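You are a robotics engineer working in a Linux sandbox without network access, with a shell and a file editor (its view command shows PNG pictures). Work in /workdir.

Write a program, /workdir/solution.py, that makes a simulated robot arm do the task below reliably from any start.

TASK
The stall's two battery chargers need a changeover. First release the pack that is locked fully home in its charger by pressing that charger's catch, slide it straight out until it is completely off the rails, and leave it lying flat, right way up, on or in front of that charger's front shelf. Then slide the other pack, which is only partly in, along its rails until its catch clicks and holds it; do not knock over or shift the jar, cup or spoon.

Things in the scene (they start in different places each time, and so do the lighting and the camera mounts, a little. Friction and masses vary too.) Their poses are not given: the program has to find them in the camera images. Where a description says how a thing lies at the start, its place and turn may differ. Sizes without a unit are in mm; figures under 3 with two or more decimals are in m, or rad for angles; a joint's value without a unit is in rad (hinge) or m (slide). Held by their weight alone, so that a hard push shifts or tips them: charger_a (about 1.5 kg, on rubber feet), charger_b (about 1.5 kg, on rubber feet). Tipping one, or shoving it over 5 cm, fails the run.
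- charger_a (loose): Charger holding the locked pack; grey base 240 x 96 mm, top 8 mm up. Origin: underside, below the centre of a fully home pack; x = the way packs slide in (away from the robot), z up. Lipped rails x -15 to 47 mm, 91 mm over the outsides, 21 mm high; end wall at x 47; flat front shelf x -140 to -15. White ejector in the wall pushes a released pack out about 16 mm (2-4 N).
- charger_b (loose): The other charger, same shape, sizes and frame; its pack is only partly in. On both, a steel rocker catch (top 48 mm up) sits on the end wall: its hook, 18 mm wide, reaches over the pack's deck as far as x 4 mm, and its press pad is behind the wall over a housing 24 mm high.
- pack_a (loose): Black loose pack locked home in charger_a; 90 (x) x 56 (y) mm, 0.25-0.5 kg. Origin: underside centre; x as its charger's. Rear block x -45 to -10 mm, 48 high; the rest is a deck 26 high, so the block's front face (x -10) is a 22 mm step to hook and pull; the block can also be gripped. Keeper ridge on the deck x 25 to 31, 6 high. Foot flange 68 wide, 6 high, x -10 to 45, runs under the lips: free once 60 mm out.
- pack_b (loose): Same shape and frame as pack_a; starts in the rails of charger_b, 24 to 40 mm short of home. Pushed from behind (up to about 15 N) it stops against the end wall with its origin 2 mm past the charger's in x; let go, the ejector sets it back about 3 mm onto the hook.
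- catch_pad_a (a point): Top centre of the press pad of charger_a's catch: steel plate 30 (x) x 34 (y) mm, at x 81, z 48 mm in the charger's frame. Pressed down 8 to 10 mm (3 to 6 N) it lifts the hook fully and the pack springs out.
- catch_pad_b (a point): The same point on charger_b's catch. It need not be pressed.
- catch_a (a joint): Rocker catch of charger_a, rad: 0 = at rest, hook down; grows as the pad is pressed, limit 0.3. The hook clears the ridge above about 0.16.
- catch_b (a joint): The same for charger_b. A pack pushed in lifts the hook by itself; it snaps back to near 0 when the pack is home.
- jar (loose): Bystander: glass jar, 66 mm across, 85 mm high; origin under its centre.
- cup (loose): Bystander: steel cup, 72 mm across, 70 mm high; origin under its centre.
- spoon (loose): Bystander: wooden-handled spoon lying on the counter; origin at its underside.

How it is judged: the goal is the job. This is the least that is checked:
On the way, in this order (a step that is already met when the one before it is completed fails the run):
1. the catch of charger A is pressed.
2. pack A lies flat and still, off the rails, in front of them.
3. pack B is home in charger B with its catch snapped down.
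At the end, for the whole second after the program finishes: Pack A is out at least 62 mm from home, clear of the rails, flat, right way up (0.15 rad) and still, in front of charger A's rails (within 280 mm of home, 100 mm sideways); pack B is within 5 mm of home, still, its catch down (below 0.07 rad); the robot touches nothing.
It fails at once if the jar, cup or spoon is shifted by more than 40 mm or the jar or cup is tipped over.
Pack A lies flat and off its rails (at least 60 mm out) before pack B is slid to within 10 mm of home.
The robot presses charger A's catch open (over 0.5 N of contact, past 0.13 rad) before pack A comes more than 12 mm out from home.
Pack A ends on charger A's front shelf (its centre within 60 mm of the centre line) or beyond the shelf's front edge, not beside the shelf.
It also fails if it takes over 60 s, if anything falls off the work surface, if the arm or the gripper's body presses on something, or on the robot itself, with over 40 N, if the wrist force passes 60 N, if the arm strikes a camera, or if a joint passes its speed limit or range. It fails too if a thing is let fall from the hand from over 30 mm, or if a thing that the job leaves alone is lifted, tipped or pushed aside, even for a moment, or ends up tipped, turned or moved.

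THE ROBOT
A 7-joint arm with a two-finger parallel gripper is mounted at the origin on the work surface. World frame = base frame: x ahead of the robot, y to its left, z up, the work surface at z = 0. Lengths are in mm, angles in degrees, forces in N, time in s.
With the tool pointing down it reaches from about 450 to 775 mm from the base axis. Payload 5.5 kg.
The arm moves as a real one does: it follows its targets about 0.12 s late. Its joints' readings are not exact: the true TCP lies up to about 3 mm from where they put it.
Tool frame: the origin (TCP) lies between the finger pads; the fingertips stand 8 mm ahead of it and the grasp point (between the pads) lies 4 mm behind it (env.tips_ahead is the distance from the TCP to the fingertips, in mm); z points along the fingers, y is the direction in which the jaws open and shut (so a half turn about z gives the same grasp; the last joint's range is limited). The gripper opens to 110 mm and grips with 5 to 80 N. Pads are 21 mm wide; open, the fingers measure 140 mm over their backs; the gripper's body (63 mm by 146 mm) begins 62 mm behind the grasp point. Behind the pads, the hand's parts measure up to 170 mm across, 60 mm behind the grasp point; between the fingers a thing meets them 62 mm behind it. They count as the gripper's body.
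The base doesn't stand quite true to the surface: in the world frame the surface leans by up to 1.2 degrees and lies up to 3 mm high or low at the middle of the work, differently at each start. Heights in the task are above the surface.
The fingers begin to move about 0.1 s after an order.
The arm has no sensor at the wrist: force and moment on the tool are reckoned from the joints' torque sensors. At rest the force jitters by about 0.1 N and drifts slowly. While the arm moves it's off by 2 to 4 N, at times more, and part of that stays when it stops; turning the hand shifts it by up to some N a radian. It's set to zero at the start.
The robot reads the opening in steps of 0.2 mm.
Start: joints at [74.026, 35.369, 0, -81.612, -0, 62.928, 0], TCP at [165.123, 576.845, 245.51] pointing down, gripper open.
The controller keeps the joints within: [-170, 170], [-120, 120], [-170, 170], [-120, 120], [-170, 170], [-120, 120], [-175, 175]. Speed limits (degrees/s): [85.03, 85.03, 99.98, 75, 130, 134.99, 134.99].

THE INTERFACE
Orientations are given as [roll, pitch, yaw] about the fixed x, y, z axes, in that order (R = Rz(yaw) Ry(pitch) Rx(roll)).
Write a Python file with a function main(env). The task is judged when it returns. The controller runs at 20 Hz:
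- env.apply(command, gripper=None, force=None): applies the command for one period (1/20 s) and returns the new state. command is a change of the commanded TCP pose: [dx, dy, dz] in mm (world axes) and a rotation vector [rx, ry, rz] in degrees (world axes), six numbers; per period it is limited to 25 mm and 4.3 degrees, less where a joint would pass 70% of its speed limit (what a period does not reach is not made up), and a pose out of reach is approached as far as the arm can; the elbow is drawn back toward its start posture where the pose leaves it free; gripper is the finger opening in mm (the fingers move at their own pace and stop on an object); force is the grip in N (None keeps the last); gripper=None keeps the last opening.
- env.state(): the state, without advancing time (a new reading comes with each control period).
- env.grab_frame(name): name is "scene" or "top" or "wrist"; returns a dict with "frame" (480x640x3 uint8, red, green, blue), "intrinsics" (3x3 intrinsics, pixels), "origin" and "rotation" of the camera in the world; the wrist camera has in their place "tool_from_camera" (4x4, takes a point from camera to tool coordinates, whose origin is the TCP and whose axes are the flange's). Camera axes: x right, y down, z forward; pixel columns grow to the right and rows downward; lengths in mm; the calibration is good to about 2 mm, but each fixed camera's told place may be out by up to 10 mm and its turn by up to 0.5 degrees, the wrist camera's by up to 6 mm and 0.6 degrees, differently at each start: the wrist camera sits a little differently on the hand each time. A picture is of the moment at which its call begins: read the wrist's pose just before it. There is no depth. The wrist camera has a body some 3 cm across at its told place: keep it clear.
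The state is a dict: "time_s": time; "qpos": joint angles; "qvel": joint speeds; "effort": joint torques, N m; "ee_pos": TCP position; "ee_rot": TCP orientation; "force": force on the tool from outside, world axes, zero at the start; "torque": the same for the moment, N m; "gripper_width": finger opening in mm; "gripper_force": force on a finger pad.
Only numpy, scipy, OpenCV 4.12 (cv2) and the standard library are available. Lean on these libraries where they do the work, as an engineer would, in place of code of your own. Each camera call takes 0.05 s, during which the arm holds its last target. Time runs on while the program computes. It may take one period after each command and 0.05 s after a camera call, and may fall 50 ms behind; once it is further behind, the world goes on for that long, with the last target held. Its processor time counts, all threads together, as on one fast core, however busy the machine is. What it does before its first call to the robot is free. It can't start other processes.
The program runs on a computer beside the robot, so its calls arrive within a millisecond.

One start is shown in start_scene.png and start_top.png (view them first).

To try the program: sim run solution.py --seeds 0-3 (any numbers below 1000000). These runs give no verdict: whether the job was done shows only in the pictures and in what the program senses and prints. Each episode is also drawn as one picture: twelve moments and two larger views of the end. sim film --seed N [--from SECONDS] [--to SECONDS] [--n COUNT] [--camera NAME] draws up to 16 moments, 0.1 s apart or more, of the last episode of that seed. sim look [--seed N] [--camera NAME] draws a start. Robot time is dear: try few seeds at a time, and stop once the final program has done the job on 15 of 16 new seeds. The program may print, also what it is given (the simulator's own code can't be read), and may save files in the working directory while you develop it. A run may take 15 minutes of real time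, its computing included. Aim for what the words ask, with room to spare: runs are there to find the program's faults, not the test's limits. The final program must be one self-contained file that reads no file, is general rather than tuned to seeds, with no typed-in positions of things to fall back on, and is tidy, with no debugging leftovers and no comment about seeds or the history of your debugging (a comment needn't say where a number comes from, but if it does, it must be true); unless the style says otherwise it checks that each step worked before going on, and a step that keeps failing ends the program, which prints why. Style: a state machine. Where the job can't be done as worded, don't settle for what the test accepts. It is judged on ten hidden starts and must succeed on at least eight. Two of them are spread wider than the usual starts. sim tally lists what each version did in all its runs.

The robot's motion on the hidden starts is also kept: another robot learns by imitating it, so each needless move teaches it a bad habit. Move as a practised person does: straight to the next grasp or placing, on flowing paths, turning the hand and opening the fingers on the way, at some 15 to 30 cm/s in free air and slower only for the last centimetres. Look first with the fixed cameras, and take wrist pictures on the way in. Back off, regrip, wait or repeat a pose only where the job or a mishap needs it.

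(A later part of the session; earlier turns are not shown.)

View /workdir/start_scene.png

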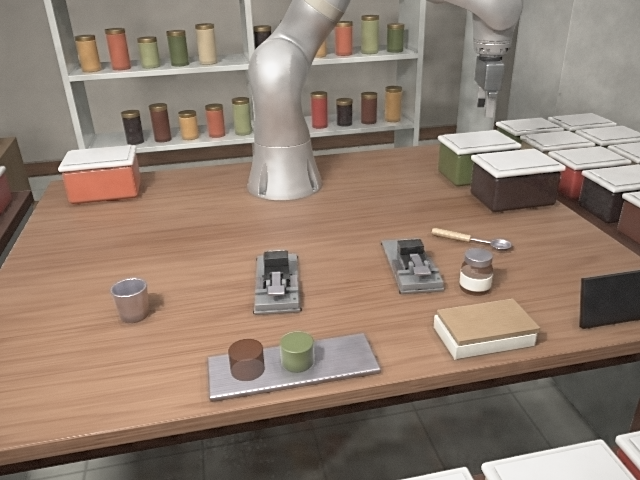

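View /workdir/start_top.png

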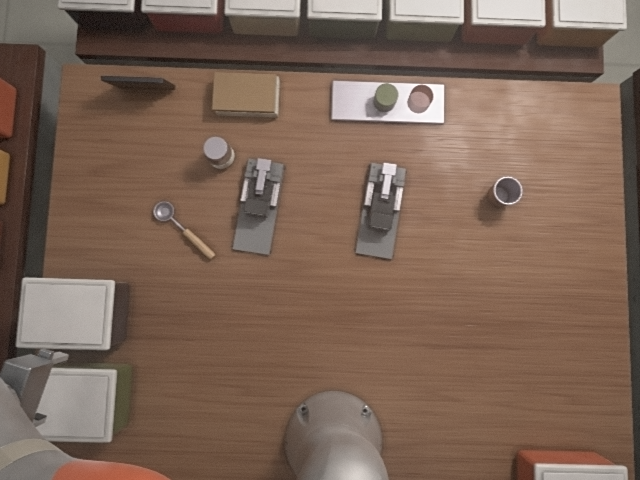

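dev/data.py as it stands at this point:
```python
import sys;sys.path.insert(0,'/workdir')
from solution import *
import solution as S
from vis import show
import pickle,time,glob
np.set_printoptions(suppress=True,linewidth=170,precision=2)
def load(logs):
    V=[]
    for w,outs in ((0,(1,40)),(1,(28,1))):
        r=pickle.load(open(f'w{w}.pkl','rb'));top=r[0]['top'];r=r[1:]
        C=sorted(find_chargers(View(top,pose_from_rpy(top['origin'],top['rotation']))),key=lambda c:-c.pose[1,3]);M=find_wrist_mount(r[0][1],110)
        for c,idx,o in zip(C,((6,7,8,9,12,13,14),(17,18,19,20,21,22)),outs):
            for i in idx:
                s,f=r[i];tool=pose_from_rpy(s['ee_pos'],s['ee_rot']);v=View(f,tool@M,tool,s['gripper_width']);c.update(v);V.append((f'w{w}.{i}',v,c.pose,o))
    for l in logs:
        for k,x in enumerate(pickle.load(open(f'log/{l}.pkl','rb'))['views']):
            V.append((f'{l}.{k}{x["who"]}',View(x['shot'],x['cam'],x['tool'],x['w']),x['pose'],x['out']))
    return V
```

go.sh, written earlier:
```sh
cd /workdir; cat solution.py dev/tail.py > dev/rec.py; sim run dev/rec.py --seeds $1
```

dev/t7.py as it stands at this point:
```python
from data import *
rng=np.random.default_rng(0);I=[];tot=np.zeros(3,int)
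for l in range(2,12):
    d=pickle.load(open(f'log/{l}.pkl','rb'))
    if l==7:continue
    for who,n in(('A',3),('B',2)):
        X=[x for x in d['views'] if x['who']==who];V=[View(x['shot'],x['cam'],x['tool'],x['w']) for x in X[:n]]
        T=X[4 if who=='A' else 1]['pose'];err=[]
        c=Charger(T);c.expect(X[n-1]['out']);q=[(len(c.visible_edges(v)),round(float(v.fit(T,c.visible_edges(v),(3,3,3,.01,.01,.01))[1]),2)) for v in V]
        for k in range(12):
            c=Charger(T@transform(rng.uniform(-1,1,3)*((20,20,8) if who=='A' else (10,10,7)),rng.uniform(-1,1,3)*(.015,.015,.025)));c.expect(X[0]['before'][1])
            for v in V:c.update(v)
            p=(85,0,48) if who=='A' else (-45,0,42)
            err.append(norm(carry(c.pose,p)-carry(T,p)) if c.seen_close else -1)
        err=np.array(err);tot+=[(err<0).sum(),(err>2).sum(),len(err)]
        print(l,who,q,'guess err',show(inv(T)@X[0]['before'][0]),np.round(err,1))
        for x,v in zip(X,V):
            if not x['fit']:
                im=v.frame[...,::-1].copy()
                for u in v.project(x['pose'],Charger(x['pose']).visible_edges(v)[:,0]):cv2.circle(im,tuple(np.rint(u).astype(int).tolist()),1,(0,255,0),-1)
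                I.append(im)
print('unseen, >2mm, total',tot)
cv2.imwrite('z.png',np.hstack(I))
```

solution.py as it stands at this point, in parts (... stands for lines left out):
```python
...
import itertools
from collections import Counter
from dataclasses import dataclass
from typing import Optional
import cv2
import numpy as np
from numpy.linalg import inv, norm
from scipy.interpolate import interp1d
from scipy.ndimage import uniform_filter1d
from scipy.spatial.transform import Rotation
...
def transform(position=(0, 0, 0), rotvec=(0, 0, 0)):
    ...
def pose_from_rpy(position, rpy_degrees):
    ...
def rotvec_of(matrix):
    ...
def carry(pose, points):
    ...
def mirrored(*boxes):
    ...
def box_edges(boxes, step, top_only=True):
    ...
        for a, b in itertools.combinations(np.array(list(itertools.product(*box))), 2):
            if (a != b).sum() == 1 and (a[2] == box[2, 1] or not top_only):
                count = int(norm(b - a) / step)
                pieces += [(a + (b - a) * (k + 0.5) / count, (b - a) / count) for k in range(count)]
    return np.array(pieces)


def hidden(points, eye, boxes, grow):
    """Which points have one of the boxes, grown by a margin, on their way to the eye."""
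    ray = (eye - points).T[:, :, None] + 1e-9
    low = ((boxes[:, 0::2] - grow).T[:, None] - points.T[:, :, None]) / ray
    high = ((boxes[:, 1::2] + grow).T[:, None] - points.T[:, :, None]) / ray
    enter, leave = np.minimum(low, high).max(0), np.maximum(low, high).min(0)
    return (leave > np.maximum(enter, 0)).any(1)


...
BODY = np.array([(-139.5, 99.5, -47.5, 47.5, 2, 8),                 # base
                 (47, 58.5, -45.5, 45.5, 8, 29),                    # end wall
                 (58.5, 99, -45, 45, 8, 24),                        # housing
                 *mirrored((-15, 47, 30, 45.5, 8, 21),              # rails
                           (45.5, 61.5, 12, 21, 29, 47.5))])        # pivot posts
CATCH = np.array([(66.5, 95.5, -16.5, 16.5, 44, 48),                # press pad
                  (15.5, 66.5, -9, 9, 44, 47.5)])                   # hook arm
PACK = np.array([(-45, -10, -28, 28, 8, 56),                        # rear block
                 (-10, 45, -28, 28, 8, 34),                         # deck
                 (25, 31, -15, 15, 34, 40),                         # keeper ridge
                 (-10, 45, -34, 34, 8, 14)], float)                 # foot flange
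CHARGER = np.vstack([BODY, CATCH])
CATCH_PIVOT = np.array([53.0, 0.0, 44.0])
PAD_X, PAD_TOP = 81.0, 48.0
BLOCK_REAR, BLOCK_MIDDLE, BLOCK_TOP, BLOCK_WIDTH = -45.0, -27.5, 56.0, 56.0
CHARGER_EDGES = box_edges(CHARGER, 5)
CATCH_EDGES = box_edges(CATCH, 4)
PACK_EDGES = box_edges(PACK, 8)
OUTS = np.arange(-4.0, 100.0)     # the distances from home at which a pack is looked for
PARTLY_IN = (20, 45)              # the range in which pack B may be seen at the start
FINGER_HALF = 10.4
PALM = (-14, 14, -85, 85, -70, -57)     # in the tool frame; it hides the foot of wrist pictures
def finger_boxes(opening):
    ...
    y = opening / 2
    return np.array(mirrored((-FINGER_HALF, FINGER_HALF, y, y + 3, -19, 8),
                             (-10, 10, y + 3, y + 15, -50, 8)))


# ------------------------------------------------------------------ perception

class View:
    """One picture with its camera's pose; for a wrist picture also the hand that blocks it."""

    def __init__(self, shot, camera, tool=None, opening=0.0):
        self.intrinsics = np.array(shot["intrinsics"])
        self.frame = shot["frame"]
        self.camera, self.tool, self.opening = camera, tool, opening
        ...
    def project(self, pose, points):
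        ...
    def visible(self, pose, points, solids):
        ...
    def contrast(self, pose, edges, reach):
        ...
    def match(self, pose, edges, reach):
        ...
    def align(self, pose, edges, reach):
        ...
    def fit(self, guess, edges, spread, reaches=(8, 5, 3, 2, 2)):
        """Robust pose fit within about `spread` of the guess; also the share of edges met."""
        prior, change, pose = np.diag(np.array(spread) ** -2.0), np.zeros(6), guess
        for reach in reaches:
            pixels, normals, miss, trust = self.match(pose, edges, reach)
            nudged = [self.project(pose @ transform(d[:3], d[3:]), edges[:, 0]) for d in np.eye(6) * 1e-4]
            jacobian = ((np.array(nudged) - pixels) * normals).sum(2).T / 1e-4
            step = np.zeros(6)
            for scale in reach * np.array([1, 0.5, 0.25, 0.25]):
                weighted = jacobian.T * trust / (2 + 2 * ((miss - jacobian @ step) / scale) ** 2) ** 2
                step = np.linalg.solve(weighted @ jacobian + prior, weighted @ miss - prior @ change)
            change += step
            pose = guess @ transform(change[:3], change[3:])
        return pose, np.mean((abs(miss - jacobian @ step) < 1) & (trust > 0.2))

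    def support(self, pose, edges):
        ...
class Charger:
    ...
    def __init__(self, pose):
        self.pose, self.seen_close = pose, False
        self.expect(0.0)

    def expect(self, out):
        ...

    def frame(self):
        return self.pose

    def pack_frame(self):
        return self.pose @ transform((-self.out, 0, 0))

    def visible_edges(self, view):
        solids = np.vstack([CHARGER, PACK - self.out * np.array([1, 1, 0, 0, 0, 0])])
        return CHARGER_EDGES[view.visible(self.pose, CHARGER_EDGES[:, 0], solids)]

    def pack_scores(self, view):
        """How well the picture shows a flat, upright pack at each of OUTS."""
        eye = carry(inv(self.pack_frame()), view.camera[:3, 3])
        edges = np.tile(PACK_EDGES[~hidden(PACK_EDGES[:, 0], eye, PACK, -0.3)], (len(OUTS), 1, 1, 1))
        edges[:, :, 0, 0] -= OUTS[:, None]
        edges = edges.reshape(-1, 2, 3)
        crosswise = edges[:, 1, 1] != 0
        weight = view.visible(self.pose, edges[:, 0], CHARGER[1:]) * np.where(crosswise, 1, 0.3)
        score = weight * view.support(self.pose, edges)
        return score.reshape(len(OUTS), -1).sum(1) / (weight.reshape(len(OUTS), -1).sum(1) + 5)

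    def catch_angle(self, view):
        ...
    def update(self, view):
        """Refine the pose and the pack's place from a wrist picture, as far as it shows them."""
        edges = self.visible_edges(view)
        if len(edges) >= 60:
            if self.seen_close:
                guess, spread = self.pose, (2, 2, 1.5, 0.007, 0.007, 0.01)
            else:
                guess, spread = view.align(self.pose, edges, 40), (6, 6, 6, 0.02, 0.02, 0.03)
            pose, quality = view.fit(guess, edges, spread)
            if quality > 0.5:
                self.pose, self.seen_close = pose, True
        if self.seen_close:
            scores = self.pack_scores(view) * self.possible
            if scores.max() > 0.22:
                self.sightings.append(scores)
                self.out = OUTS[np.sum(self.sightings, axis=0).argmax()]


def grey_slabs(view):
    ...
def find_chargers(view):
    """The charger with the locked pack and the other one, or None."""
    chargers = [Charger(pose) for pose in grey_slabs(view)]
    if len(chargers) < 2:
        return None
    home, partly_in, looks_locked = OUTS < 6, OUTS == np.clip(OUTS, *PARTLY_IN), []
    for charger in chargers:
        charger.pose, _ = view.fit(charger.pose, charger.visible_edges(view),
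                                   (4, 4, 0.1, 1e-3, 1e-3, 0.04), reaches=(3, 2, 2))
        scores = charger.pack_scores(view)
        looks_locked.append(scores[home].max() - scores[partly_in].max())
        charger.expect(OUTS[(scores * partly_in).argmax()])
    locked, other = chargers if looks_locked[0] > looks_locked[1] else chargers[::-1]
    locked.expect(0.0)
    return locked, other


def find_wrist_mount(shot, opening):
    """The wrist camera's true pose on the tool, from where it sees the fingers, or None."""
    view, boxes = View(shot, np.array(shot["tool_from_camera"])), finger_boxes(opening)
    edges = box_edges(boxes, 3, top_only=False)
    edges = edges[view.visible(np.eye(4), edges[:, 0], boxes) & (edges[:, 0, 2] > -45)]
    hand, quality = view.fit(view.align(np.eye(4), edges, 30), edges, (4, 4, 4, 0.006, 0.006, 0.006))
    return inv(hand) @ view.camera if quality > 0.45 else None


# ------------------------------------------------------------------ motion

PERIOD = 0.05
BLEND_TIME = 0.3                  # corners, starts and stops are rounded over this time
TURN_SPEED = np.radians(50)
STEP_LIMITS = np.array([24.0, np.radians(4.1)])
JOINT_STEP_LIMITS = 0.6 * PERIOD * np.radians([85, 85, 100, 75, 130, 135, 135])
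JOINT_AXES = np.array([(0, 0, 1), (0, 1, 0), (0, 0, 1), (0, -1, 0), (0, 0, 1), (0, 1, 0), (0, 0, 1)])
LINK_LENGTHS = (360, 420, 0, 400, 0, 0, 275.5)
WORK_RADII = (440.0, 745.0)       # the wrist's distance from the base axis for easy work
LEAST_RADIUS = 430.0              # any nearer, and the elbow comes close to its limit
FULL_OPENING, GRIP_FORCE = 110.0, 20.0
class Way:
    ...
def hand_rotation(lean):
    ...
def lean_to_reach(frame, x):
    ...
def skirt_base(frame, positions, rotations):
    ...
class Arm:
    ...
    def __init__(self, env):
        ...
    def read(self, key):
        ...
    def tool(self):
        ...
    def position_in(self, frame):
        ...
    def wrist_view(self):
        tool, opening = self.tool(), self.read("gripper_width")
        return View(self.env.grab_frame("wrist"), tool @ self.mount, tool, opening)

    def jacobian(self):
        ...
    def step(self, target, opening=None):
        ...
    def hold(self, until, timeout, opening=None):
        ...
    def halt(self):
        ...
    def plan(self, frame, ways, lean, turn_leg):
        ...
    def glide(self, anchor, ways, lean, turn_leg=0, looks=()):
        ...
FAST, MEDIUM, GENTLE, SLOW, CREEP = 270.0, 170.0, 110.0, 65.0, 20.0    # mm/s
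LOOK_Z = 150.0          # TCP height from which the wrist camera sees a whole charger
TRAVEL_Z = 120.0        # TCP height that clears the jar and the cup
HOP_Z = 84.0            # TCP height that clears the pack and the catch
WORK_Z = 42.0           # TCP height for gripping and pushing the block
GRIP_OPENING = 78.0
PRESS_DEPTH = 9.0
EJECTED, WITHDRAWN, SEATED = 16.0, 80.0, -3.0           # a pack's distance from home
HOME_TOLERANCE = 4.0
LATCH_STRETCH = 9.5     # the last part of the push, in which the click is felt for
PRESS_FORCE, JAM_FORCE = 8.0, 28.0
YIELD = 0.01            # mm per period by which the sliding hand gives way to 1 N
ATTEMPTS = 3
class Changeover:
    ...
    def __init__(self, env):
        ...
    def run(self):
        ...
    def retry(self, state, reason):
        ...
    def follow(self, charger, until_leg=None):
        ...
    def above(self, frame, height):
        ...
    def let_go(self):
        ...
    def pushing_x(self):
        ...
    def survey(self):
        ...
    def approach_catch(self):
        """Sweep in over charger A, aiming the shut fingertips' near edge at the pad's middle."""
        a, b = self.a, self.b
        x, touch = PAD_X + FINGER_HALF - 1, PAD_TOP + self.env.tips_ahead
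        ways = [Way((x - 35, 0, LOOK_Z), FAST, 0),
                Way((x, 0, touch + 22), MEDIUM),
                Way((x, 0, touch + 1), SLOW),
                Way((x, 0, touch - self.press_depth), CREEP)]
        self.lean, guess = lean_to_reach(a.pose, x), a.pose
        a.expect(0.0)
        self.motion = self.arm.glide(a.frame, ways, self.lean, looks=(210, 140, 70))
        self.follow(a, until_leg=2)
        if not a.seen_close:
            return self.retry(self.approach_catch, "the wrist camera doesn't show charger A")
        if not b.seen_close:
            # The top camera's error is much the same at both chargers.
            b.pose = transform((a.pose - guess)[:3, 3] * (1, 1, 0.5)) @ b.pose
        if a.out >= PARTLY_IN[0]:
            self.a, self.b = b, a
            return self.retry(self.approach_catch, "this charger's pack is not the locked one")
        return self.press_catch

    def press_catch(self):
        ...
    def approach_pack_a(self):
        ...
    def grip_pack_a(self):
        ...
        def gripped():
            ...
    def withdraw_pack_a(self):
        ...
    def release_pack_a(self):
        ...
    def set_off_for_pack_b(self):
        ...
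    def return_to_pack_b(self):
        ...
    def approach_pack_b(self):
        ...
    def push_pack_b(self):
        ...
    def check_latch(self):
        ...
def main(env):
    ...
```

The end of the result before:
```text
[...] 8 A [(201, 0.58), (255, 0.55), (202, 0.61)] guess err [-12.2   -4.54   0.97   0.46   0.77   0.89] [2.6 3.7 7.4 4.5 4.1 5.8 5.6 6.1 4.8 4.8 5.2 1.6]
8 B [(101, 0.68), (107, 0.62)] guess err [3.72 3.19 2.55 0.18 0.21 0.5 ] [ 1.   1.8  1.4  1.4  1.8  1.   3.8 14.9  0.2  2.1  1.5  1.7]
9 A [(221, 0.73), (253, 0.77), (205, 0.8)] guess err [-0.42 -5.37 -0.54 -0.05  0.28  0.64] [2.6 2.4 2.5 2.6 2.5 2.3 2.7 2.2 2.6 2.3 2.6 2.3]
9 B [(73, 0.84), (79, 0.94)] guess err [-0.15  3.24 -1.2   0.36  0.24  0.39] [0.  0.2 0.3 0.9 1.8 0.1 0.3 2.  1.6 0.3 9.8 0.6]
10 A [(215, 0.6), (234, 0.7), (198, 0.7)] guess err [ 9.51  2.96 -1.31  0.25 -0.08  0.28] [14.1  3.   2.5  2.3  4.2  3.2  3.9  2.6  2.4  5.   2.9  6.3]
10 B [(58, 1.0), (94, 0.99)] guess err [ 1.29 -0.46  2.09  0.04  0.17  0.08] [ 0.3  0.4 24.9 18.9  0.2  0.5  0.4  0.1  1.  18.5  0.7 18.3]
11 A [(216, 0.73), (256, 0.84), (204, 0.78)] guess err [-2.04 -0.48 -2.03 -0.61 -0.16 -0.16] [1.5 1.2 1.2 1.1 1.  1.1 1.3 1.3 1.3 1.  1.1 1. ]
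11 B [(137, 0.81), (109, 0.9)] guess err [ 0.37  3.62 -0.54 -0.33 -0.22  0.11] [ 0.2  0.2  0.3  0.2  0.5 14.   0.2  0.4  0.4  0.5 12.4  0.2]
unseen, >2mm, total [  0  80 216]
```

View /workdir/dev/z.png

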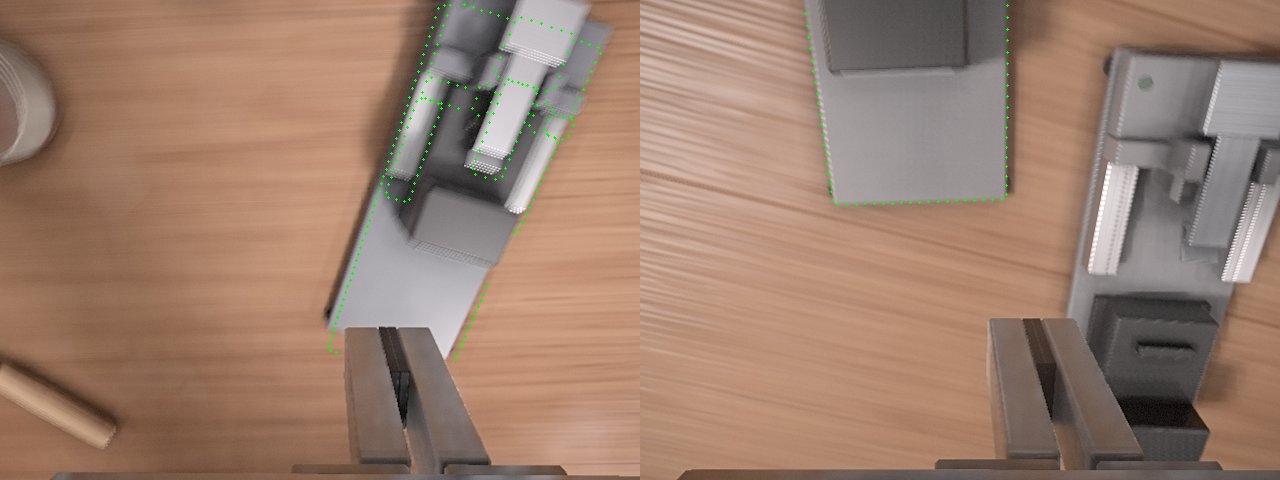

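```bash
cd /workdir; python3 - <<'E'
s=open('solution.py').read()
def rep(a,b):
    global s
    assert s.count(a)==1,a
    s=s.replace(a,b)
def between(a,b,new):
    global s
    i=s.index(a);j=s.index(b,i);s=s[:i]+new+s[j:]
rep("also the share of edges met.","also which edge pieces are met.")
rep("return pose, np.mean((abs(miss - jacobian @ step) < 1) & (trust > 0.2))","return pose, (abs(miss - jacobian @ step) < 1.25) & (trust > 0.2)")
rep("hand, quality = view.fit","hand, met = view.fit")
rep("if quality > 0.45 else None","if met.mean() > 0.5 else None")
between("    def visible_edges","    def pack_scores",'''    def visible_edges(self, view, pose):
        solids = np.vstack([CHARGER, PACK - self.out * np.array([1, 1, 0, 0, 0, 0])])
        return CHARGER_EDGES[view.visible(pose, CHARGER_EDGES[:, 0], solids)]

    def refine(self, view, guess, spread):
        """A pose fitted near the guess, and its quality. The few crosswise edges count
        as much as the lengthwise ones, since they alone fix the place along the rails."""
        edges = self.visible_edges(view, guess)
        crosswise = edges[:, 1, 1] != 0
        if len(edges) < 50 or crosswise.sum() < 10:
            return guess, 0.0
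        pose, met = view.fit(guess, edges, spread)
        return pose, np.sqrt(met[crosswise].mean() * met[~crosswise].mean())

    def search(self, view):
        """Like refine, for a pose that may be far off: first across the picture, then along the rails."""
        edges = self.visible_edges(view, self.pose)
        if len(edges) < 50:
            return self.pose, 0.0
        pose, quality = self.refine(view, view.align(self.pose, edges, 44), WIDE_SPREAD)
        edges = self.visible_edges(view, pose)
        edges = edges[edges[:, 1, 1] != 0]
        if len(edges) == 0:
            return pose, quality
        slides = np.arange(-30.0, 31.0)
        votes = view.support(pose, drawn_out(edges, slides)).reshape(len(slides), -1).sum(1)
        slid = pose @ transform((-slides[uniform_filter1d(votes, 3).argmax()], 0, 0))
        return max((pose, quality), self.refine(view, slid, WIDE_SPREAD), key=lambda found: found[1])

''')
between("        edges = np.tile(PACK_EDGES","        crosswise = edges[:, 1, 1] != 0\n        weight","        edges = drawn_out(PACK_EDGES[~hidden(PACK_EDGES[:, 0], eye, PACK, -0.3)], OUTS)\n")
rep("def hidden(",'''def drawn_out(edges, distances):
    """Copies of the edge pieces, one set after the other, moved along -x by each distance."""
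    copies = np.tile(edges, (len(distances), 1, 1, 1))
    copies[:, :, 0, 0] -= distances[:, None]
    return copies.reshape(-1, 2, 3)


def hidden(''')
between("        edges = self.visible_edges(view)\n","        if self.seen_close:\n            scores",'''        pose, quality = self.refine(view, self.pose, NEAR_SPREAD if self.seen_close else WIDE_SPREAD)
        if quality < 0.8:
            other_pose, other_quality = self.search(view)
            if other_quality > quality + 0.06:
                pose, quality = other_pose, other_quality
        if quality > 0.5:
            self.pose, self.seen_close = pose, True
''')
rep("charger.visible_edges(view),","charger.visible_edges(view, charger.pose),")
rep("class View:",'''# How far a fit may move a charger (x, y, z, roll, pitch, yaw), at first and once seen close.
WIDE_SPREAD = (6, 6, 6, 0.015, 0.015, 0.03)
NEAR_SPREAD = (3, 3, 2, 0.008, 0.008, 0.012)


class View:''')
open('solution.py','w').write(s)
E
cd dev; cat > t7.py <<'E'
from data import *
from multiprocessing import Pool
LAG=float(sys.argv[1]);N=int(sys.argv[2])
class E:
    def __init__(s,st):s.st=st
    def state(s):return s.st
def view(d,x):
    st=min((r[1] for r in d['log']),key=lambda s:norm(s['ee_pos']-x['tool'][:3,3]))
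    tw=Arm(E(st)).jacobian()@np.radians(st['qvel'])*-LAG;t=x['tool'].copy();M=inv(t)@x['cam']
    t[:3,3]+=tw[:3];t[:3,:3]=transform(rotvec=tw[3:])[:3,:3]@t[:3,:3]
    return View(x['shot'],t@M,t,x['w'])
def job(l):
    rng=np.random.default_rng(l);d=pickle.load(open(f'log/{l}.pkl','rb'));R=[]
    for who,n in(('A',3),('B',2)):
        X=[x for x in d['views'] if x['who']==who];V=[view(d,x) for x in X]
        k=4 if who=='A' else 2;c=Charger(X[k]['pose']);c.expect(X[k]['out']);T=c.refine(V[k],c.pose,NEAR_SPREAD)[0];err=[];tm=0
        q=[round(float(c.refine(v,T,NEAR_SPREAD)[1]),2) for v in V]
        for k in range(N):
            c=Charger(T@transform(rng.uniform(-1,1,3)*((20,20,8) if who=='A' else (10,10,7)),rng.uniform(-1,1,3)*(.015,.015,.025)));c.expect(X[0]['before'][1])
            for v in V[:n]:
                t=time.process_time();c.update(v);tm=max(tm,time.process_time()-t)
            p=(85,0,48) if who=='A' else (-45,0,42)
            err.append(carry(inv(T)@c.pose,p)-p if c.seen_close else [99,0,0])
        R.append((l,who,q,np.array(err),tm))
    return R
R=sum(Pool(4).map(job,eval(sys.argv[3])),[])
if N>5:
  for l,who,q,e,tm in R:print(l,who,q,np.median(e,0),np.sort(norm(e,axis=1))[-4:],round(tm,3))
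e=np.concatenate([norm(r[3],axis=1) for r in R]);print(LAG,'median',np.median(e),'mean',np.minimum(e,5).mean(),'>4mm',(e>4).sum(),len(e))
E
export OPENBLAS_NUM_THREADS=1; L="[2,3,4,5,6,8,9,10,11]"; for t in -0.005 0 0.005 0.01 0.015 0.02; do python3 t7.py $t 5 $L; done; python3 t7.py 0.008 30 $L
```

```text
-0.005 median 1.9838485450151222 mean 2.2986478755654436 >4mm 12 90
0.0 median 1.2797864908687742 mean 1.5505829823789374 >4mm 5 90
0.005 median 1.4935388039990003 mean 1.5935546628781982 >4mm 1 90
0.01 median 2.179491724169904 mean 2.2709437351935473 >4mm 2 90
0.015 median 3.134058167874602 mean 3.267607393766624 >4mm 20 90
0.02 median 4.067236762898166 mean 4.030103447973918 >4mm 49 90
2 A [0.65, 0.86, 0.77, 0.64, 0.66, 0.79] [0.09 0.65 1.41] [2.3  2.33 2.34 2.81] 0.042
2 B [0.81, 0.92, 0.94] [-0.48  1.01  0.68] [1.97 1.98 2.09 2.7 ] 0.032
3 A [0.8, 0.85, 0.75, 0.78, 0.8, 0.52] [-1.77  1.33  1.84] [3.11 3.11 3.2  3.2 ] 0.045
3 B [0.88, 0.79, 0.86] [-0.54 -1.97  1.23] [2.53 2.54 2.57 2.58] 0.038
4 A [0.82, 0.87, 0.84, 0.82, 0.84, 0.64] [-1.5   1.12  1.73] [2.87 2.98 3.   3.99] 0.046
4 B [0.87, 0.94, 0.81] [ 0.61 -1.59  0.33] [1.8  1.8  1.84 1.85] 0.044
5 A [0.88, 0.63, 0.8, 0.78, 0.73, 0.5] [-2.16  1.22  1.76] [3.17 3.17 3.18 3.21] 0.047
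5 B [0.91, 1.0, 0.92] [-0.13  1.21  1.17] [2.02 2.03 2.11 2.14] 0.032
6 A [0.87, 0.92, 0.75, 0.74, 0.79, 0.64] [-1.89  0.26  1.  ] [2.62 2.64 2.65 3.7 ] 0.041
6 B [0.91, 0.96, 0.93] [0.21 1.56 1.19] [2.23 2.24 2.24 2.33] 0.028
8 A [0.55, 0.61, 0.58, 0.7, 0.7, 0.65] [ 1.54  0.13 -0.37] [3.38 4.53 4.82 4.86] 0.055
8 B [0.73, 0.76, 0.87] [ 0.29 -0.85  0.78] [2.91 3.14 3.78 4.  ] 0.03
9 A [0.73, 0.85, 0.81, 0.79, 0.82, 0.69] [0.03 0.79 1.91] [2.27 2.35 2.58 2.67] 0.052
9 B [0.81, 0.95, 1.0] [0.01 0.7  0.62] [ 1.6   1.81  2.41 34.18] 0.027
10 A [0.57, 0.67, 0.81, 0.66, 0.82, 0.63] [0.32 1.02 2.31] [3.03 3.06 3.36 3.43] 0.046
10 B [1.0, 0.99, 0.82] [-0.72 -0.74  0.76] [1.83 1.89 2.2  2.24] 0.02
11 A [0.8, 0.89, 0.87, 0.59, 0.77, 0.47] [-0.88  1.    1.32] [2.15 2.17 2.21 2.26] 0.041
11 B [0.84, 0.92, 0.9] [0.35 0.86 0.77] [1.3  1.33 1.35 1.48] 0.034
0.008 median 1.9687216093403523 mean 1.9875207219868933 >4mm 5 540
```

```bash
cd /workdir; python3 - <<'E'
s=open('solution.py').read()
s=s.replace("if other_quality > quality + 0.06:","if other_quality > quality + (0.12 if self.seen_close else 0.03):")
open('solution.py','w').write(s)
E
cd dev; export OPENBLAS_NUM_THREADS=1; python3 t7.py 0 30 "[2,3,4,5,6,8,9,10,11]"
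cat > t8.py <<'E'
# kinematic dry run: do the commanded paths stay in reach for wide layouts?
from data import *
import io,contextlib
class Env:
    tips_ahead=8
    def __init__(s):s.T=pose_from_rpy([165.1,576.8,245.5],[180,0,-106]);s.w=110;s.d=[];s.t=0
    def state(s):
        w=carry(s.T,(0,0,-275.5))-(0,0,360);d=np.clip(norm(w),411,815);q4=np.arccos((d*d-420**2-400**2)/336000)
        q2=np.arctan2(norm(w[:2]),w[2])-np.arctan2(400*np.sin(q4),420+400*np.cos(q4));r=w[:2]/norm(w[:2]);le=np.arcsin(-s.T[:2,2]@r)
        return dict(ee_pos=s.T[:3,3].copy(),ee_rot=Rotation.from_matrix(s.T[:3,:3]).as_euler('xyz',degrees=True),qpos=np.degrees([np.arctan2(w[1],w[0]),q2,0,-q4,0,np.pi-q2-q4+le,0]),qvel=np.zeros(7),force=np.zeros(3),gripper_force=20*(s.w==56),gripper_width=s.w)
    def apply(s,c,gripper=None,force=None):
        s.T[:3,3]+=c[:3];s.T[:3,:3]=transform(rotvec=np.radians(c[3:]))[:3,:3]@s.T[:3,:3];s.t+=.05
        if gripper is not None:s.w=56 if gripper==44 else gripper
        s.d.append(norm(carry(s.T,(0,0,-275.5))-(0,0,360)))
Arm.wrist_view=lambda s:1
def up(c,v):c.pose=c.true;c.seen_close=True;c.sightings.append(1)
Charger.update=up
rng=np.random.default_rng(0);R=[]
for k in range(150):
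    e=Env();j=Changeover(e);C=[];off=transform(np.r_[rng.uniform(-18,18,2),0])
    for sg in rng.permutation([-1,1]):
        T=transform((rng.uniform(410,680),sg*rng.uniform(60,300),0),(0,0,rng.uniform(-.55,.55)));c=Charger(off@T);c.true=T;C.append(c)
    j.a,j.b=C;j.b.expect(40.);st=j.approach_catch
    with contextlib.redirect_stdout(io.StringIO()) as o:
        while st and st!=j.check_latch:st=st()
    if o.getvalue():print(k,show(j.a.true),show(j.b.true),o.getvalue())
    R.append((min(e.d),max(e.d),e.t))
print(np.min(R,0),np.max(R,0))
E
python3 t8.py
```

```text
2 A [0.68, 0.85, 0.71, 0.63, 0.65, 0.79] [2.79 0.54 0.79] [3.22 3.24 3.3  3.57] 0.046
2 B [0.78, 0.91, 0.94] [ 0.17 -0.51 -0.05] [1.65 2.17 2.21 7.27] 0.031
3 A [0.78, 0.81, 0.8, 0.78, 0.83, 0.52] [0.09 1.22 0.78] [1.77 1.81 1.98 2.03] 0.046
3 B [0.84, 0.76, 0.86] [-0.32 -0.51  0.67] [1.45 1.45 1.47 1.48] 0.038
4 A [0.82, 0.88, 0.82, 0.82, 0.84, 0.63] [0.57 1.03 1.06] [1.89 1.91 2.01 2.17] 0.046
4 B [0.88, 0.91, 0.83] [-0.13 -0.31 -0.22] [0.51 0.55 0.57 0.58] 0.045
5 A [0.85, 0.89, 0.84, 0.78, 0.75, 0.5] [0.01 1.17 0.92] [ 1.86  1.89  1.9  15.27] 0.048
5 B [0.92, 1.0, 0.92] [ 0.2  -0.11  0.71] [1.24 1.26 1.4  1.43] 0.034
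6 A [0.89, 0.91, 0.76, 0.74, 0.79, 0.67] [0.35 0.32 0.16] [0.59 0.63 0.81 2.73] 0.047
6 B [0.92, 0.96, 0.88] [0.25 0.22 0.78] [1.2  1.21 1.24 2.9 ] 0.031
8 A [0.67, 0.57, 0.6, 0.74, 0.73, 0.65] [3.53 0.27 0.44] [5.01 5.14 5.18 5.2 ] 0.056
8 B [0.71, 0.79, 0.84] [ 0.13 -2.51 -0.28] [3.67 3.86 3.89 4.58] 0.033
9 A [0.77, 0.88, 0.81, 0.79, 0.82, 0.69] [2.09 0.66 1.04] [2.7  2.75 2.81 2.81] 0.047
9 B [0.82, 0.96, 1.0] [-0.35 -0.83  0.02] [ 1.48  1.67  2.34 33.81] 0.029
10 A [0.72, 0.66, 0.79, 0.69, 0.82, 0.66] [2.63 0.94 1.94] [3.78 3.84 3.92 4.  ] 0.049
10 B [1.0, 0.99, 0.82] [0.57 0.12 0.12] [ 1.21  1.24  1.43 12.24] 0.032
11 A [0.8, 0.89, 0.88, 0.71, 0.6, 0.47] [0.73 0.94 0.51] [1.55 1.56 1.58 1.67] 0.047
11 B [0.86, 0.95, 0.92] [-0.21 -0.34 -0.09] [ 0.49  0.5   0.6  46.33] 0.042
0.0 median 1.2688385331749554 mean 1.6312831154951777 >4mm 26 540
[429.55 620.37   9.35] [566.74 759.56  12.2 ]
```

```bash
cd /workdir; python3 - <<'E'
s=open('solution.py').read()
def rep(a,b):
    global s
    assert s.count(a)==1,a
    s=s.replace(a,b)
rep('''        self.pose, self.seen_close = pose, False
        self.expect(0.0)
''','''        self.place(pose, slack=40)
        self.expect(0.0)

    def place(self, pose, slack):
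        """Take a rough pose, which wrist pictures may then move by up to `slack` on the surface."""
        self.pose, self.rough, self.slack, self.seen_close = pose, pose, slack, False
''')
rep('''        pose, met = view.fit(guess, edges, spread)
''','''        pose, met = view.fit(guess, edges, spread)
        if norm((pose - self.rough)[:2, 3]) > self.slack:
            return guess, 0.0
''')
rep("view.align(self.pose, edges, 44)","view.align(self.pose, edges, self.slack + 6)")
rep("np.arange(-30.0, 31.0)","np.arange(-self.slack, self.slack + 1.0)")
rep("b.pose = transform((a.pose - guess)[:3, 3] * (1, 1, 0.5)) @ b.pose","b.place(transform((a.pose - a.rough)[:3, 3] * (1, 1, 0.5)) @ b.pose, slack=18)")
rep("        if not b.seen_close:\n","        if first_sight and not b.seen_close:\n")
rep("self.lean, guess = lean_to_reach(a.pose, x), a.pose","self.lean, first_sight = lean_to_reach(a.pose, x), not a.seen_close")
rep('''        return View(self.env.grab_frame("wrist")''','''        tool[:3, 3] -= BLUR_LAG * self.jacobian()[:3] @ np.radians(self.read("qvel"))
        return View(self.env.grab_frame("wrist")''')
rep("TURN_SPEED =","BLUR_LAG = 0.004                  # a picture taken on the move shows things about this much earlier\nTURN_SPEED =")
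open('solution.py','w').write(s)
E
cd dev; export OPENBLAS_NUM_THREADS=1; python3 t7.py 0.004 30 "[2,3,4,5,6,8,9,10,11]"; bash go.sh 12-15 | grep -v -E "drawn|printed"; python3 sm.py 12 15
```

View /workdir/dev/z.png

```bash
cd /workdir; sed -n '70,110p;195,460p' solution.py; python3 -m pyflakes solution.py 2>&1 | head
```

```text
2 A [0.68, 0.85, 0.76, 0.65, 0.66, 0.76] [1.47 0.59 1.14] [2.34 2.44 2.49 3.03] 0.052
2 B [0.79, 0.92, 0.94] [-0.11  0.23  0.36] [1.74 1.91 3.3  6.91] 0.028
3 A [0.8, 0.8, 0.82, 0.77, 0.82, 0.52] [-0.85  1.3   1.28] [2.29 2.32 2.51 2.52] 0.051
3 B [0.88, 0.76, 0.86] [-0.36 -1.25  0.95] [1.86 1.89 1.91 1.92] 0.036
4 A [0.79, 0.87, 0.8, 0.82, 0.84, 0.63] [-0.47  1.08  1.37] [2.13 2.14 2.19 2.26] 0.046
4 B [0.88, 0.91, 0.83] [ 0.24 -0.95  0.04] [1.04 1.04 1.06 1.13] 0.042
5 A [0.88, 0.89, 0.85, 0.78, 0.75, 0.5] [-1.13  1.19  1.17] [2.22 2.25 2.29 2.29] 0.047
5 B [0.91, 1.0, 0.92] [0.03 0.54 0.98] [1.47 1.56 1.64 1.67] 0.032
6 A [0.86, 0.92, 0.76, 0.74, 0.79, 0.64] [-0.75  0.31  0.56] [1.07 1.07 1.09 2.87] 0.041
6 B [0.92, 0.96, 0.89] [0.24 0.89 0.92] [1.56 1.57 1.6  1.62] 0.029
8 A [0.64, 0.63, 0.58, 0.73, 0.71, 0.65] [2.31 0.3  1.08] [4.71 4.82 4.96 5.02] 0.051
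8 B [0.76, 0.76, 0.82] [ 0.01 -0.46 -0.37] [3.23 3.42 3.42 3.62] 0.036
9 A [0.76, 0.86, 0.78, 0.79, 0.81, 0.69] [1.06 0.73 1.48] [2.31 2.34 2.43 2.48] 0.046
9 B [0.81, 0.95, 1.0] [-0.18 -0.08  0.51] [1.12 1.17 1.37 2.17] 0.03
10 A [0.68, 0.67, 0.81, 0.69, 0.82, 0.66] [1.55 1.01 2.22] [3.43 3.47 3.55 3.82] 0.049
10 B [1.0, 0.99, 0.82] [-0.1  -0.31  0.46] [1.09 1.13 1.19 1.36] 0.025
11 A [0.8, 0.88, 0.88, 0.71, 0.72, 0.47] [-0.15  0.98  1.03] [1.77 1.78 1.87 1.88] 0.048
11 B [0.84, 0.92, 0.92] [0.08 0.26 0.33] [ 0.58  0.61  0.83 44.45] 0.043
0.004 median 1.5940753926676754 mean 1.6018732746170534 >4mm 10 540
seed 12: ran (13.49 s, 0.09 s of it while the program computed)
  peaks (forces smoothed over 0.04 s; joint_speed as a share of its limit): {'wrist_N': 15.37, 'joint_speed': 0.48}
    log 13
    Done: pack A lies 78 mm out; pack B is 2 mm from home, its catch at 0.00 rad.
    A2(0.59/0.30) A2(0.56/0.27) A2(0.52/0.27) A17(0.46/0.30) A17(0.43/0.26) A78(0.56/0.36) B38(0.39/0.32) B38(0.40/0.30) B2(0.49/0.28)
seed 13: ran (14.05 s, 0.1 s of it while the program computed)
  peaks (forces smoothed over 0.04 s; joint_speed as a share of its limit): {'wrist_N': 10.19, 'joint_speed': 0.49}
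    log 15
    Done: pack A lies 79 mm out; pack B is 0 mm from home, its catch at 0.00 rad.
    A0(0.48/0.25) A1(0.41/0.22) A1(0.42/0.23) A16(0.46/0.29) A16(0.46/0.23) A79(0.54/0.31) B33(0.45/0.33) B33(0.44/0.31) B0(0.41/0.29)
seed 14: ran (12.7 s, 0.1 s of it while the program computed)
  peaks (forces smoothed over 0.04 s; joint_speed as a share of its limit): {'wrist_N': 18.86, 'joint_speed': 0.44}
    log 12
    Done: pack A lies 78 mm out; pack B is 1 mm from home, its catch at 0.00 rad.
    A1(0.44/0.26) A1(0.40/0.21) A1(0.37/0.20) A15(0.38/0.25) A16(0.38/0.20) A78(0.50/0.23) B30(0.58/0.34) B30(0.54/0.28) B1(0.37/0.26)
seed 15: ran (15.34 s, 0.09 s of it while the program computed)
  peaks (forces smoothed over 0.04 s; joint_speed as a share of its limit): {'wrist_N': 14.13, 'joint_speed': 0.47}
    log 14
    Trying again: pack B isn't seen at home with its catch down.
    Done: pack A lies 78 mm out; pack B is 2 mm from home, its catch at 0.00 rad.
    A-2(0.22/0.17) A-2? A-2? A34(0.25/0.24) A18(0.24/0.20) A78(0.40/0.26) B26(0.36/0.17) B26(0.38/0.18) B2(0.43/0.32) B2(0.43/0.29) B2(0.43/0.30) B2(0.44/0.30) B2(0.43/0.32)
4 run
12 press depth 8.6 F 6 lean -0 | pull F [3.9 1.8 4. ] lean 8 | push to -1.3 F [14.7  2.1 13.3] lean 5 | shift [-0.4 -1.1] [-1.2  0.7] q4 -116 topB 30.0
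13 press depth 8.5 F 5 lean -0 | pull F [4.2 2.5 4.3] lean 10 | push to -2.0 F [12.4  2.7  9. ] lean 2 | shift [-0.9 -0.9] [-0.6  0.9] q4 -117 topB 37.0
14 press depth 8.6 F 5 lean -0 | pull F [3.3 3.2 2.1] lean -0 | push to 0.3 F [12.   3.6  9.6] lean -0 | shift [-0.8 -0.6] [ 0.1 -0.2] q4 -116 topB 27.0
15 press depth 8.6 F 4 lean -0 | pull F [5.5 1.1 9.7] lean -0 | push to 0.1 F [10.2  3.   3.5] lean -0 | shift [-0.5 -1. ] [-0.   0.9] q4 -115 topB 29.0
```

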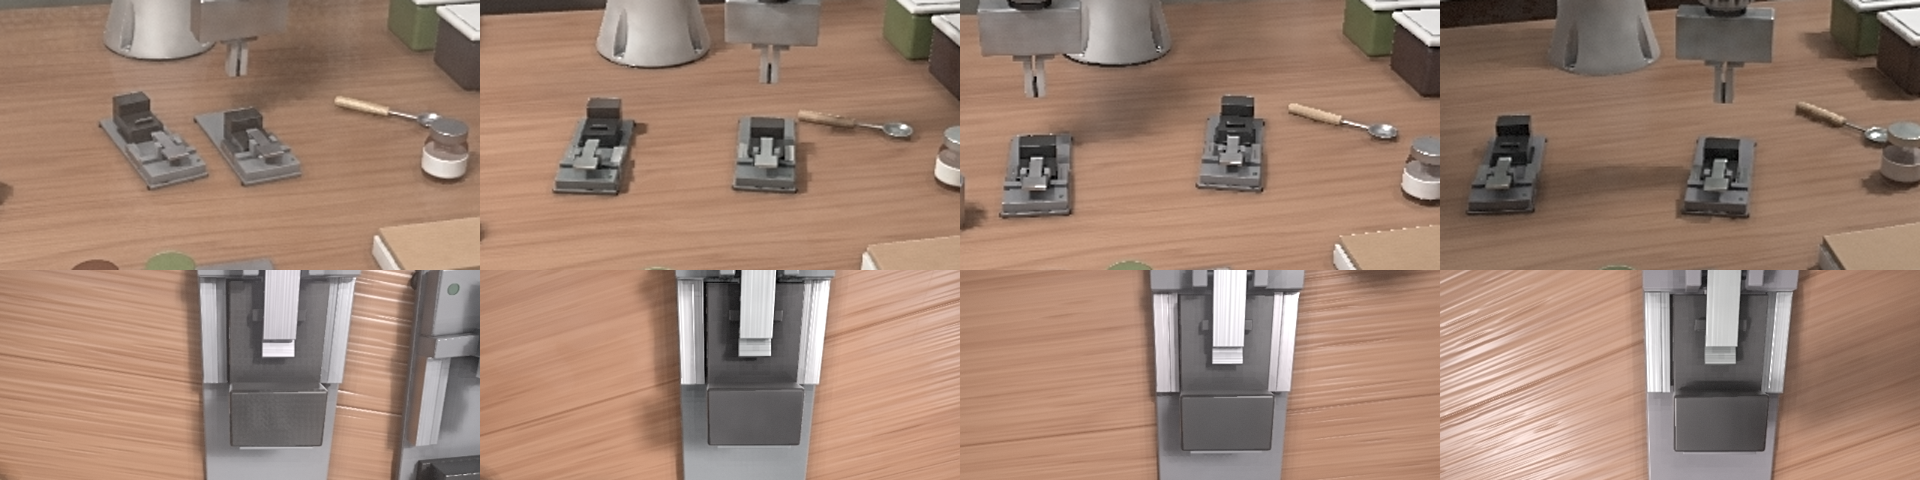

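```text
    low = ((boxes[:, 0::2] - grow).T[:, None] - points.T[:, :, None]) / ray
    high = ((boxes[:, 1::2] + grow).T[:, None] - points.T[:, :, None]) / ray
    enter, leave = np.minimum(low, high).max(0), np.maximum(low, high).min(0)
    return (leave > np.maximum(enter, 0)).any(1)


# Shapes in the charger's frame, with the pack at home and the catch at rest.
# The base and the pad are drawn a little undersize, as their edges appear in pictures.
BODY = np.array([(-139.5, 99.5, -47.5, 47.5, 2, 8),                 # base
                 (47, 58.5, -45.5, 45.5, 8, 29),                    # end wall
                 (58.5, 99, -45, 45, 8, 24),                        # housing
                 *mirrored((-15, 47, 30, 45.5, 8, 21),              # rails
                           (45.5, 61.5, 12, 21, 29, 47.5))])        # pivot posts
CATCH = np.array([(66.5, 95.5, -16.5, 16.5, 44, 48),                # press pad
                  (15.5, 66.5, -9, 9, 44, 47.5)])                   # hook arm
PACK = np.array([(-45, -10, -28, 28, 8, 56),                        # rear block
                 (-10, 45, -28, 28, 8, 34),                         # deck
                 (25, 31, -15, 15, 34, 40),                         # keeper ridge
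                 (-10, 45, -34, 34, 8, 14)], float)                 # foot flange
CHARGER = np.vstack([BODY, CATCH])
CATCH_PIVOT = np.array([53.0, 0.0, 44.0])
PAD_X, PAD_TOP = 81.0, 48.0
BLOCK_REAR, BLOCK_MIDDLE, BLOCK_TOP, BLOCK_WIDTH = -45.0, -27.5, 56.0, 56.0
CHARGER_EDGES = box_edges(CHARGER, 5)
CATCH_EDGES = box_edges(CATCH, 4)
PACK_EDGES = box_edges(PACK, 8)
OUTS = np.arange(-4.0, 100.0)     # the distances from home at which a pack is looked for
PARTLY_IN = (20, 45)              # the range in which pack B may be seen at the start
FINGER_HALF = 10.4
PALM = (-14, 14, -85, 85, -70, -57)     # in the tool frame; it hides the foot of wrist pictures


def finger_boxes(opening):
    """Pads and fingers in the tool frame."""
    y = opening / 2
    return np.array(mirrored((-FINGER_HALF, FINGER_HALF, y, y + 3, -19, 8),
                             (-10, 10, y + 3, y + 15, -50, 8)))


# ------------------------------------------------------------------ perception

class Charger:
    """What is known of one charger: its pose, and how far `out` from home its pack is."""

    def __init__(self, pose):
        self.place(pose, slack=40)
        self.expect(0.0)

    def place(self, pose, slack):
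        """Take a rough pose, which wrist pictures may then move by up to `slack` on the surface."""
        self.pose, self.rough, self.slack, self.seen_close = pose, pose, slack, False

    def expect(self, out):
        """Assume a place for the pack, and forget the earlier pictures of it."""
        self.out, self.sightings = out, []
        self.possible = OUTS <= max(PARTLY_IN[1], out + 25)

    def frame(self):
        return self.pose

    def pack_frame(self):
        return self.pose @ transform((-self.out, 0, 0))

    def visible_edges(self, view, pose):
        solids = np.vstack([CHARGER, PACK - self.out * np.array([1, 1, 0, 0, 0, 0])])
        return CHARGER_EDGES[view.visible(pose, CHARGER_EDGES[:, 0], solids)]

    def refine(self, view, guess, spread):
        """A pose fitted near the guess, and its quality. The few crosswise edges count
        as much as the lengthwise ones, since they alone fix the place along the rails."""
        edges = self.visible_edges(view, guess)
        crosswise = edges[:, 1, 1] != 0
        if len(edges) < 50 or crosswise.sum() < 10:
            return guess, 0.0
        pose, met = view.fit(guess, edges, spread)
        if norm((pose - self.rough)[:2, 3]) > self.slack:
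            return guess, 0.0
        return pose, np.sqrt(met[crosswise].mean() * met[~crosswise].mean())

    def search(self, view):
        """Like refine, for a pose that may be far off: first across the picture, then along the rails."""
        edges = self.visible_edges(view, self.pose)
        if len(edges) < 50:
            return self.pose, 0.0
        pose, quality = self.refine(view, view.align(self.pose, edges, self.slack + 6), WIDE_SPREAD)
        edges = self.visible_edges(view, pose)
        edges = edges[edges[:, 1, 1] != 0]
        if len(edges) == 0:
            return pose, quality
        slides = np.arange(-self.slack, self.slack + 1.0)
        votes = view.support(pose, drawn_out(edges, slides)).reshape(len(slides), -1).sum(1)
        slid = pose @ transform((-slides[uniform_filter1d(votes, 3).argmax()], 0, 0))
        return max((pose, quality), self.refine(view, slid, WIDE_SPREAD), key=lambda found: found[1])

    def pack_scores(self, view):
        """How well the picture shows a flat, upright pack at each of OUTS."""
        eye = carry(inv(self.pack_frame()), view.camera[:3, 3])
        edges = drawn_out(PACK_EDGES[~hidden(PACK_EDGES[:, 0], eye, PACK, -0.3)], OUTS)
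        crosswise = edges[:, 1, 1] != 0
        weight = view.visible(self.pose, edges[:, 0], CHARGER[1:]) * np.where(crosswise, 1, 0.3)
        score = weight * view.support(self.pose, edges)
        return score.reshape(len(OUTS), -1).sum(1) / (weight.reshape(len(OUTS), -1).sum(1) + 5)

    def catch_angle(self, view):
        edges = CATCH_EDGES[view.visible(self.pose, CATCH_EDGES[:, 0], CHARGER)]
        if len(edges) < 10:
            return None
        angles = np.arange(-0.04, 0.3, 0.02)
        hinged = [self.pose @ transform(CATCH_PIVOT, (0, a, 0)) @ transform(-CATCH_PIVOT) for a in angles]
        return angles[np.argmax([np.sqrt(view.contrast(pose, edges, 0)[2]).sum() for pose in hinged])]

    def update(self, view):
        """Refine the pose and the pack's place from a wrist picture, as far as it shows them."""
        pose, quality = self.refine(view, self.pose, NEAR_SPREAD if self.seen_close else WIDE_SPREAD)
        if quality < 0.8:
            other_pose, other_quality = self.search(view)
            if other_quality > quality + (0.12 if self.seen_close else 0.03):
                pose, quality = other_pose, other_quality
        if quality > 0.5:
            self.pose, self.seen_close = pose, True
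        if self.seen_close:
            scores = self.pack_scores(view) * self.possible
            if scores.max() > 0.22:
                self.sightings.append(scores)
                self.out = OUTS[np.sum(self.sightings, axis=0).argmax()]


def grey_slabs(view):
    """Poses of the two best charger-sized grey patches on the wood ahead of the robot."""
    cell = 4.0
    x, y = np.mgrid[160:960:cell, -640:640:cell]
    pixels = view.project(np.eye(4), np.dstack([x, y, np.full_like(x, 12)]))
    plan = np.float32(cv2.remap(cv2.GaussianBlur(view.frame, (0, 0), 0.7), np.float32(pixels),
                                None, cv2.INTER_LINEAR))
    warmth = (plan[..., 0] - plan[..., 2]) / (plan[..., 0] + plan[..., 2] + 10)
    grey = np.clip(2 - 2.5 * warmth / np.median(warmth), 0, 1)
    u, v = np.mgrid[-38:39, -38:39] * cell
    yaws, scores = np.radians(np.arange(-48, 49, 3)), []
    for yaw in yaws:
        along, across = abs(u * np.cos(yaw) + v * np.sin(yaw)), abs(v * np.cos(yaw) - u * np.sin(yaw))
        slab = (along < 120) & (across < 48)
        rim = (along < 136) & (across < 64) & ~slab
        scores.append(cv2.filter2D(grey, -1, np.float32(slab / slab.sum() - rim / rim.sum())))
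    scores = np.array(scores) * ((x > 280) & (abs(y) < 500) & (np.hypot(x, y) < 800))
    poses = []
    while len(poses) < 2 and scores.max() > 0.5:
        k, i, j = np.unravel_index(scores.argmax(), scores.shape)
        centre = transform((x[i, j], y[i, j], 0), (0, 0, yaws[k]))
        poses.append(centre @ transform((-BODY[0, :2].mean(), 0, 0)))
        scores[:, np.hypot(x - x[i, j], y - y[i, j]) < 100] = 0
    return poses


def find_chargers(view):
    """The charger with the locked pack and the other one, or None."""
    chargers = [Charger(pose) for pose in grey_slabs(view)]
    if len(chargers) < 2:
        return None
    home, partly_in, looks_locked = OUTS < 6, OUTS == np.clip(OUTS, *PARTLY_IN), []
    for charger in chargers:
        charger.pose, _ = view.fit(charger.pose, charger.visible_edges(view, charger.pose),
                                   (4, 4, 0.1, 1e-3, 1e-3, 0.04), reaches=(3, 2, 2))
        scores = charger.pack_scores(view)
        looks_locked.append(scores[home].max() - scores[partly_in].max())
        charger.expect(OUTS[(scores * partly_in).argmax()])
    locked, other = chargers if looks_locked[0] > looks_locked[1] else chargers[::-1]
    locked.expect(0.0)
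    return locked, other


def find_wrist_mount(shot, opening):
    """The wrist camera's true pose on the tool, from where it sees the fingers, or None."""
    view, boxes = View(shot, np.array(shot["tool_from_camera"])), finger_boxes(opening)
    edges = box_edges(boxes, 3, top_only=False)
    edges = edges[view.visible(np.eye(4), edges[:, 0], boxes) & (edges[:, 0, 2] > -45)]
    hand, met = view.fit(view.align(np.eye(4), edges, 30), edges, (4, 4, 4, 0.006, 0.006, 0.006))
    return inv(hand) @ view.camera if met.mean() > 0.5 else None


# ------------------------------------------------------------------ motion

PERIOD = 0.05
BLEND_TIME = 0.3                  # corners, starts and stops are rounded over this time
BLUR_LAG = 0.004                  # a picture taken on the move shows things about this much earlier
TURN_SPEED = np.radians(50)
STEP_LIMITS = np.array([24.0, np.radians(4.1)])
JOINT_STEP_LIMITS = 0.6 * PERIOD * np.radians([85, 85, 100, 75, 130, 135, 135])
JOINT_AXES = np.array([(0, 0, 1), (0, 1, 0), (0, 0, 1), (0, -1, 0), (0, 0, 1), (0, 1, 0), (0, 0, 1)])
LINK_LENGTHS = (360, 420, 0, 400, 0, 0, 275.5)
WORK_RADII = (440.0, 745.0)       # the wrist's distance from the base axis for easy work
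LEAST_RADIUS = 430.0              # any nearer, and the elbow comes close to its limit
FULL_OPENING, GRIP_FORCE = 110.0, 20.0


@dataclass
class Way:
    """A waypoint, with the speed and the finger opening for the leg that leads to it."""
    position: tuple
    speed: float
    opening: Optional[float] = None


def hand_rotation(lean):
    """Fingers down and jaws across the charger, the wrist leaning away from the robot."""
    return transform(rotvec=(0, np.pi + lean, 0))


def lean_to_reach(frame, x):
    """The least lean that makes the point x on a frame's centre line easy to reach."""
    leans = np.radians(np.arange(-25, 36))
    wrists = carry(frame, np.outer(x + LINK_LENGTHS[-1] * np.sin(leans), (1, 0, 0)))
    radii = norm(wrists[:, :2], axis=1)
    return leans[np.argmin(abs(radii - np.clip(radii, *WORK_RADII)) + abs(leans))]


def skirt_base(frame, positions, rotations):
    """Bend a path given in a frame outward wherever the wrist would pass too near the base."""
    wrists = carry(frame, positions - rotations.apply((0, 0, LINK_LENGTHS[-1]))) * (1, 1, 0)
    radii = norm(wrists, axis=1, keepdims=True)
    return positions + (wrists / radii * np.maximum(LEAST_RADIUS - radii, 0)) @ frame[:3, :3]


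class Arm:
    """Sends the arm along rounded paths, keeping count of the pose it has been commanded."""

    def __init__(self, env):
        self.env = env
        self.command = self.tool()
        self.mount = None

    def read(self, key):
        return np.array(self.env.state()[key])

    def tool(self):
        return pose_from_rpy(self.read("ee_pos"), self.read("ee_rot"))

    def position_in(self, frame):
        return carry(inv(frame), self.command[:3, 3])

    def wrist_view(self):
        tool, opening = self.tool(), self.read("gripper_width")
        tool[:3, 3] -= BLUR_LAG * self.jacobian()[:3] @ np.radians(self.read("qvel"))
        return View(self.env.grab_frame("wrist"), tool @ self.mount, tool, opening)

    def jacobian(self):
        link, joints = np.eye(4), []
        for axis, angle, length in zip(JOINT_AXES, np.radians(self.read("qpos")), LINK_LENGTHS):
            joints.append((link[:3, :3] @ axis, link[:3, 3]))
            link = link @ transform(rotvec=axis * angle) @ transform((0, 0, length))
        axes, origins = np.array(joints).transpose(1, 0, 2)
        return np.hstack([np.cross(axes, link[:3, 3] - origins), axes]).T

    def step(self, target, opening=None):
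        """One period toward the target, in a step small enough for the controller to take whole."""
        move = target[:3, 3] - self.command[:3, 3]
        turn = rotvec_of(target[:3, :3] @ self.command[:3, :3].T)
        joint_step = np.linalg.pinv(self.jacobian()) @ np.r_[move, turn]
        excess = max(1, *(abs(joint_step) / JOINT_STEP_LIMITS), *((norm(move), norm(turn)) / STEP_LIMITS))
        move, turn = move / excess, turn / excess
        self.command[:3, 3] += move
        self.command[:3, :3] = transform(rotvec=turn)[:3, :3] @ self.command[:3, :3]
        self.env.apply(np.r_[move, np.degrees(turn)], gripper=opening, force=GRIP_FORCE)

    def hold(self, until, timeout, opening=None):
        """Keep the pose until a condition holds; False if it doesn't in time."""
        for _ in range(round(timeout / PERIOD)):
            self.step(self.command, opening)
            if until():
                return True
        return False

    def halt(self):
        """Come to rest; if the arm is not where it was sent, go on from where it is."""
        self.hold(lambda: abs(self.read("qvel")).max() < 0.5, 0.6)
        if norm(self.read("ee_pos") - self.command[:3, 3]) > 3:
            self.command = self.tool()

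    def plan(self, frame, ways, lean, turn_leg):
        """A rounded path in a frame: its duration, and a function of time giving
        position, turn still to make, distance still to go, and legs done."""
        points = np.array([self.position_in(frame), *(way.position for way in ways)])
        turn = rotvec_of(inv(frame) @ self.command @ inv(hand_rotation(lean)))
        lengths = norm(np.diff(points, axis=0), axis=1)
        spans = lengths / [way.speed for way in ways] + 1e-3
        spans[turn_leg] = max(spans[turn_leg], norm(turn) / TURN_SPEED)
        legs, times = np.arange(len(points)), np.r_[0, spans.cumsum()]
        knots = np.c_[points, np.outer(legs <= turn_leg, turn), lengths.sum() - np.r_[0, lengths.cumsum()], legs]
        tick = 0.005
        clock = np.arange(0, times[-1] + BLEND_TIME + tick, tick)
        sharp = interp1d(times, knots, axis=0)(np.clip(clock - BLEND_TIME / 2, 0, times[-1]))
        rotations = Rotation.from_rotvec(sharp[:, 3:6]) * Rotation.from_matrix(hand_rotation(lean)[:3, :3])
        sharp[:, :3] = skirt_base(frame, sharp[:, :3], rotations)
        rounded = uniform_filter1d(sharp, round(BLEND_TIME / tick), axis=0, mode="nearest")
        return clock[-1], interp1d(clock, rounded, axis=0, bounds_error=False, fill_value=rounded[-1])

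    def glide(self, anchor, ways, lean, turn_leg=0, looks=()):
        """Flow through waypoints given in the frame anchor(), following it as it is refined.

        The hand turns during leg `turn_leg`. A wrist picture is taken as the distance to go
        passes each of `looks`. Each period yields the current leg and the picture or None.
        """
        frame, looks = anchor(), sorted(looks)
        duration, path = self.plan(frame, ways, lean, turn_leg)
        clock, behind = 0.0, False
        while clock < duration or behind:
            clock += PERIOD
            look = bool(looks) and path(clock)[6] <= looks[-1]
```

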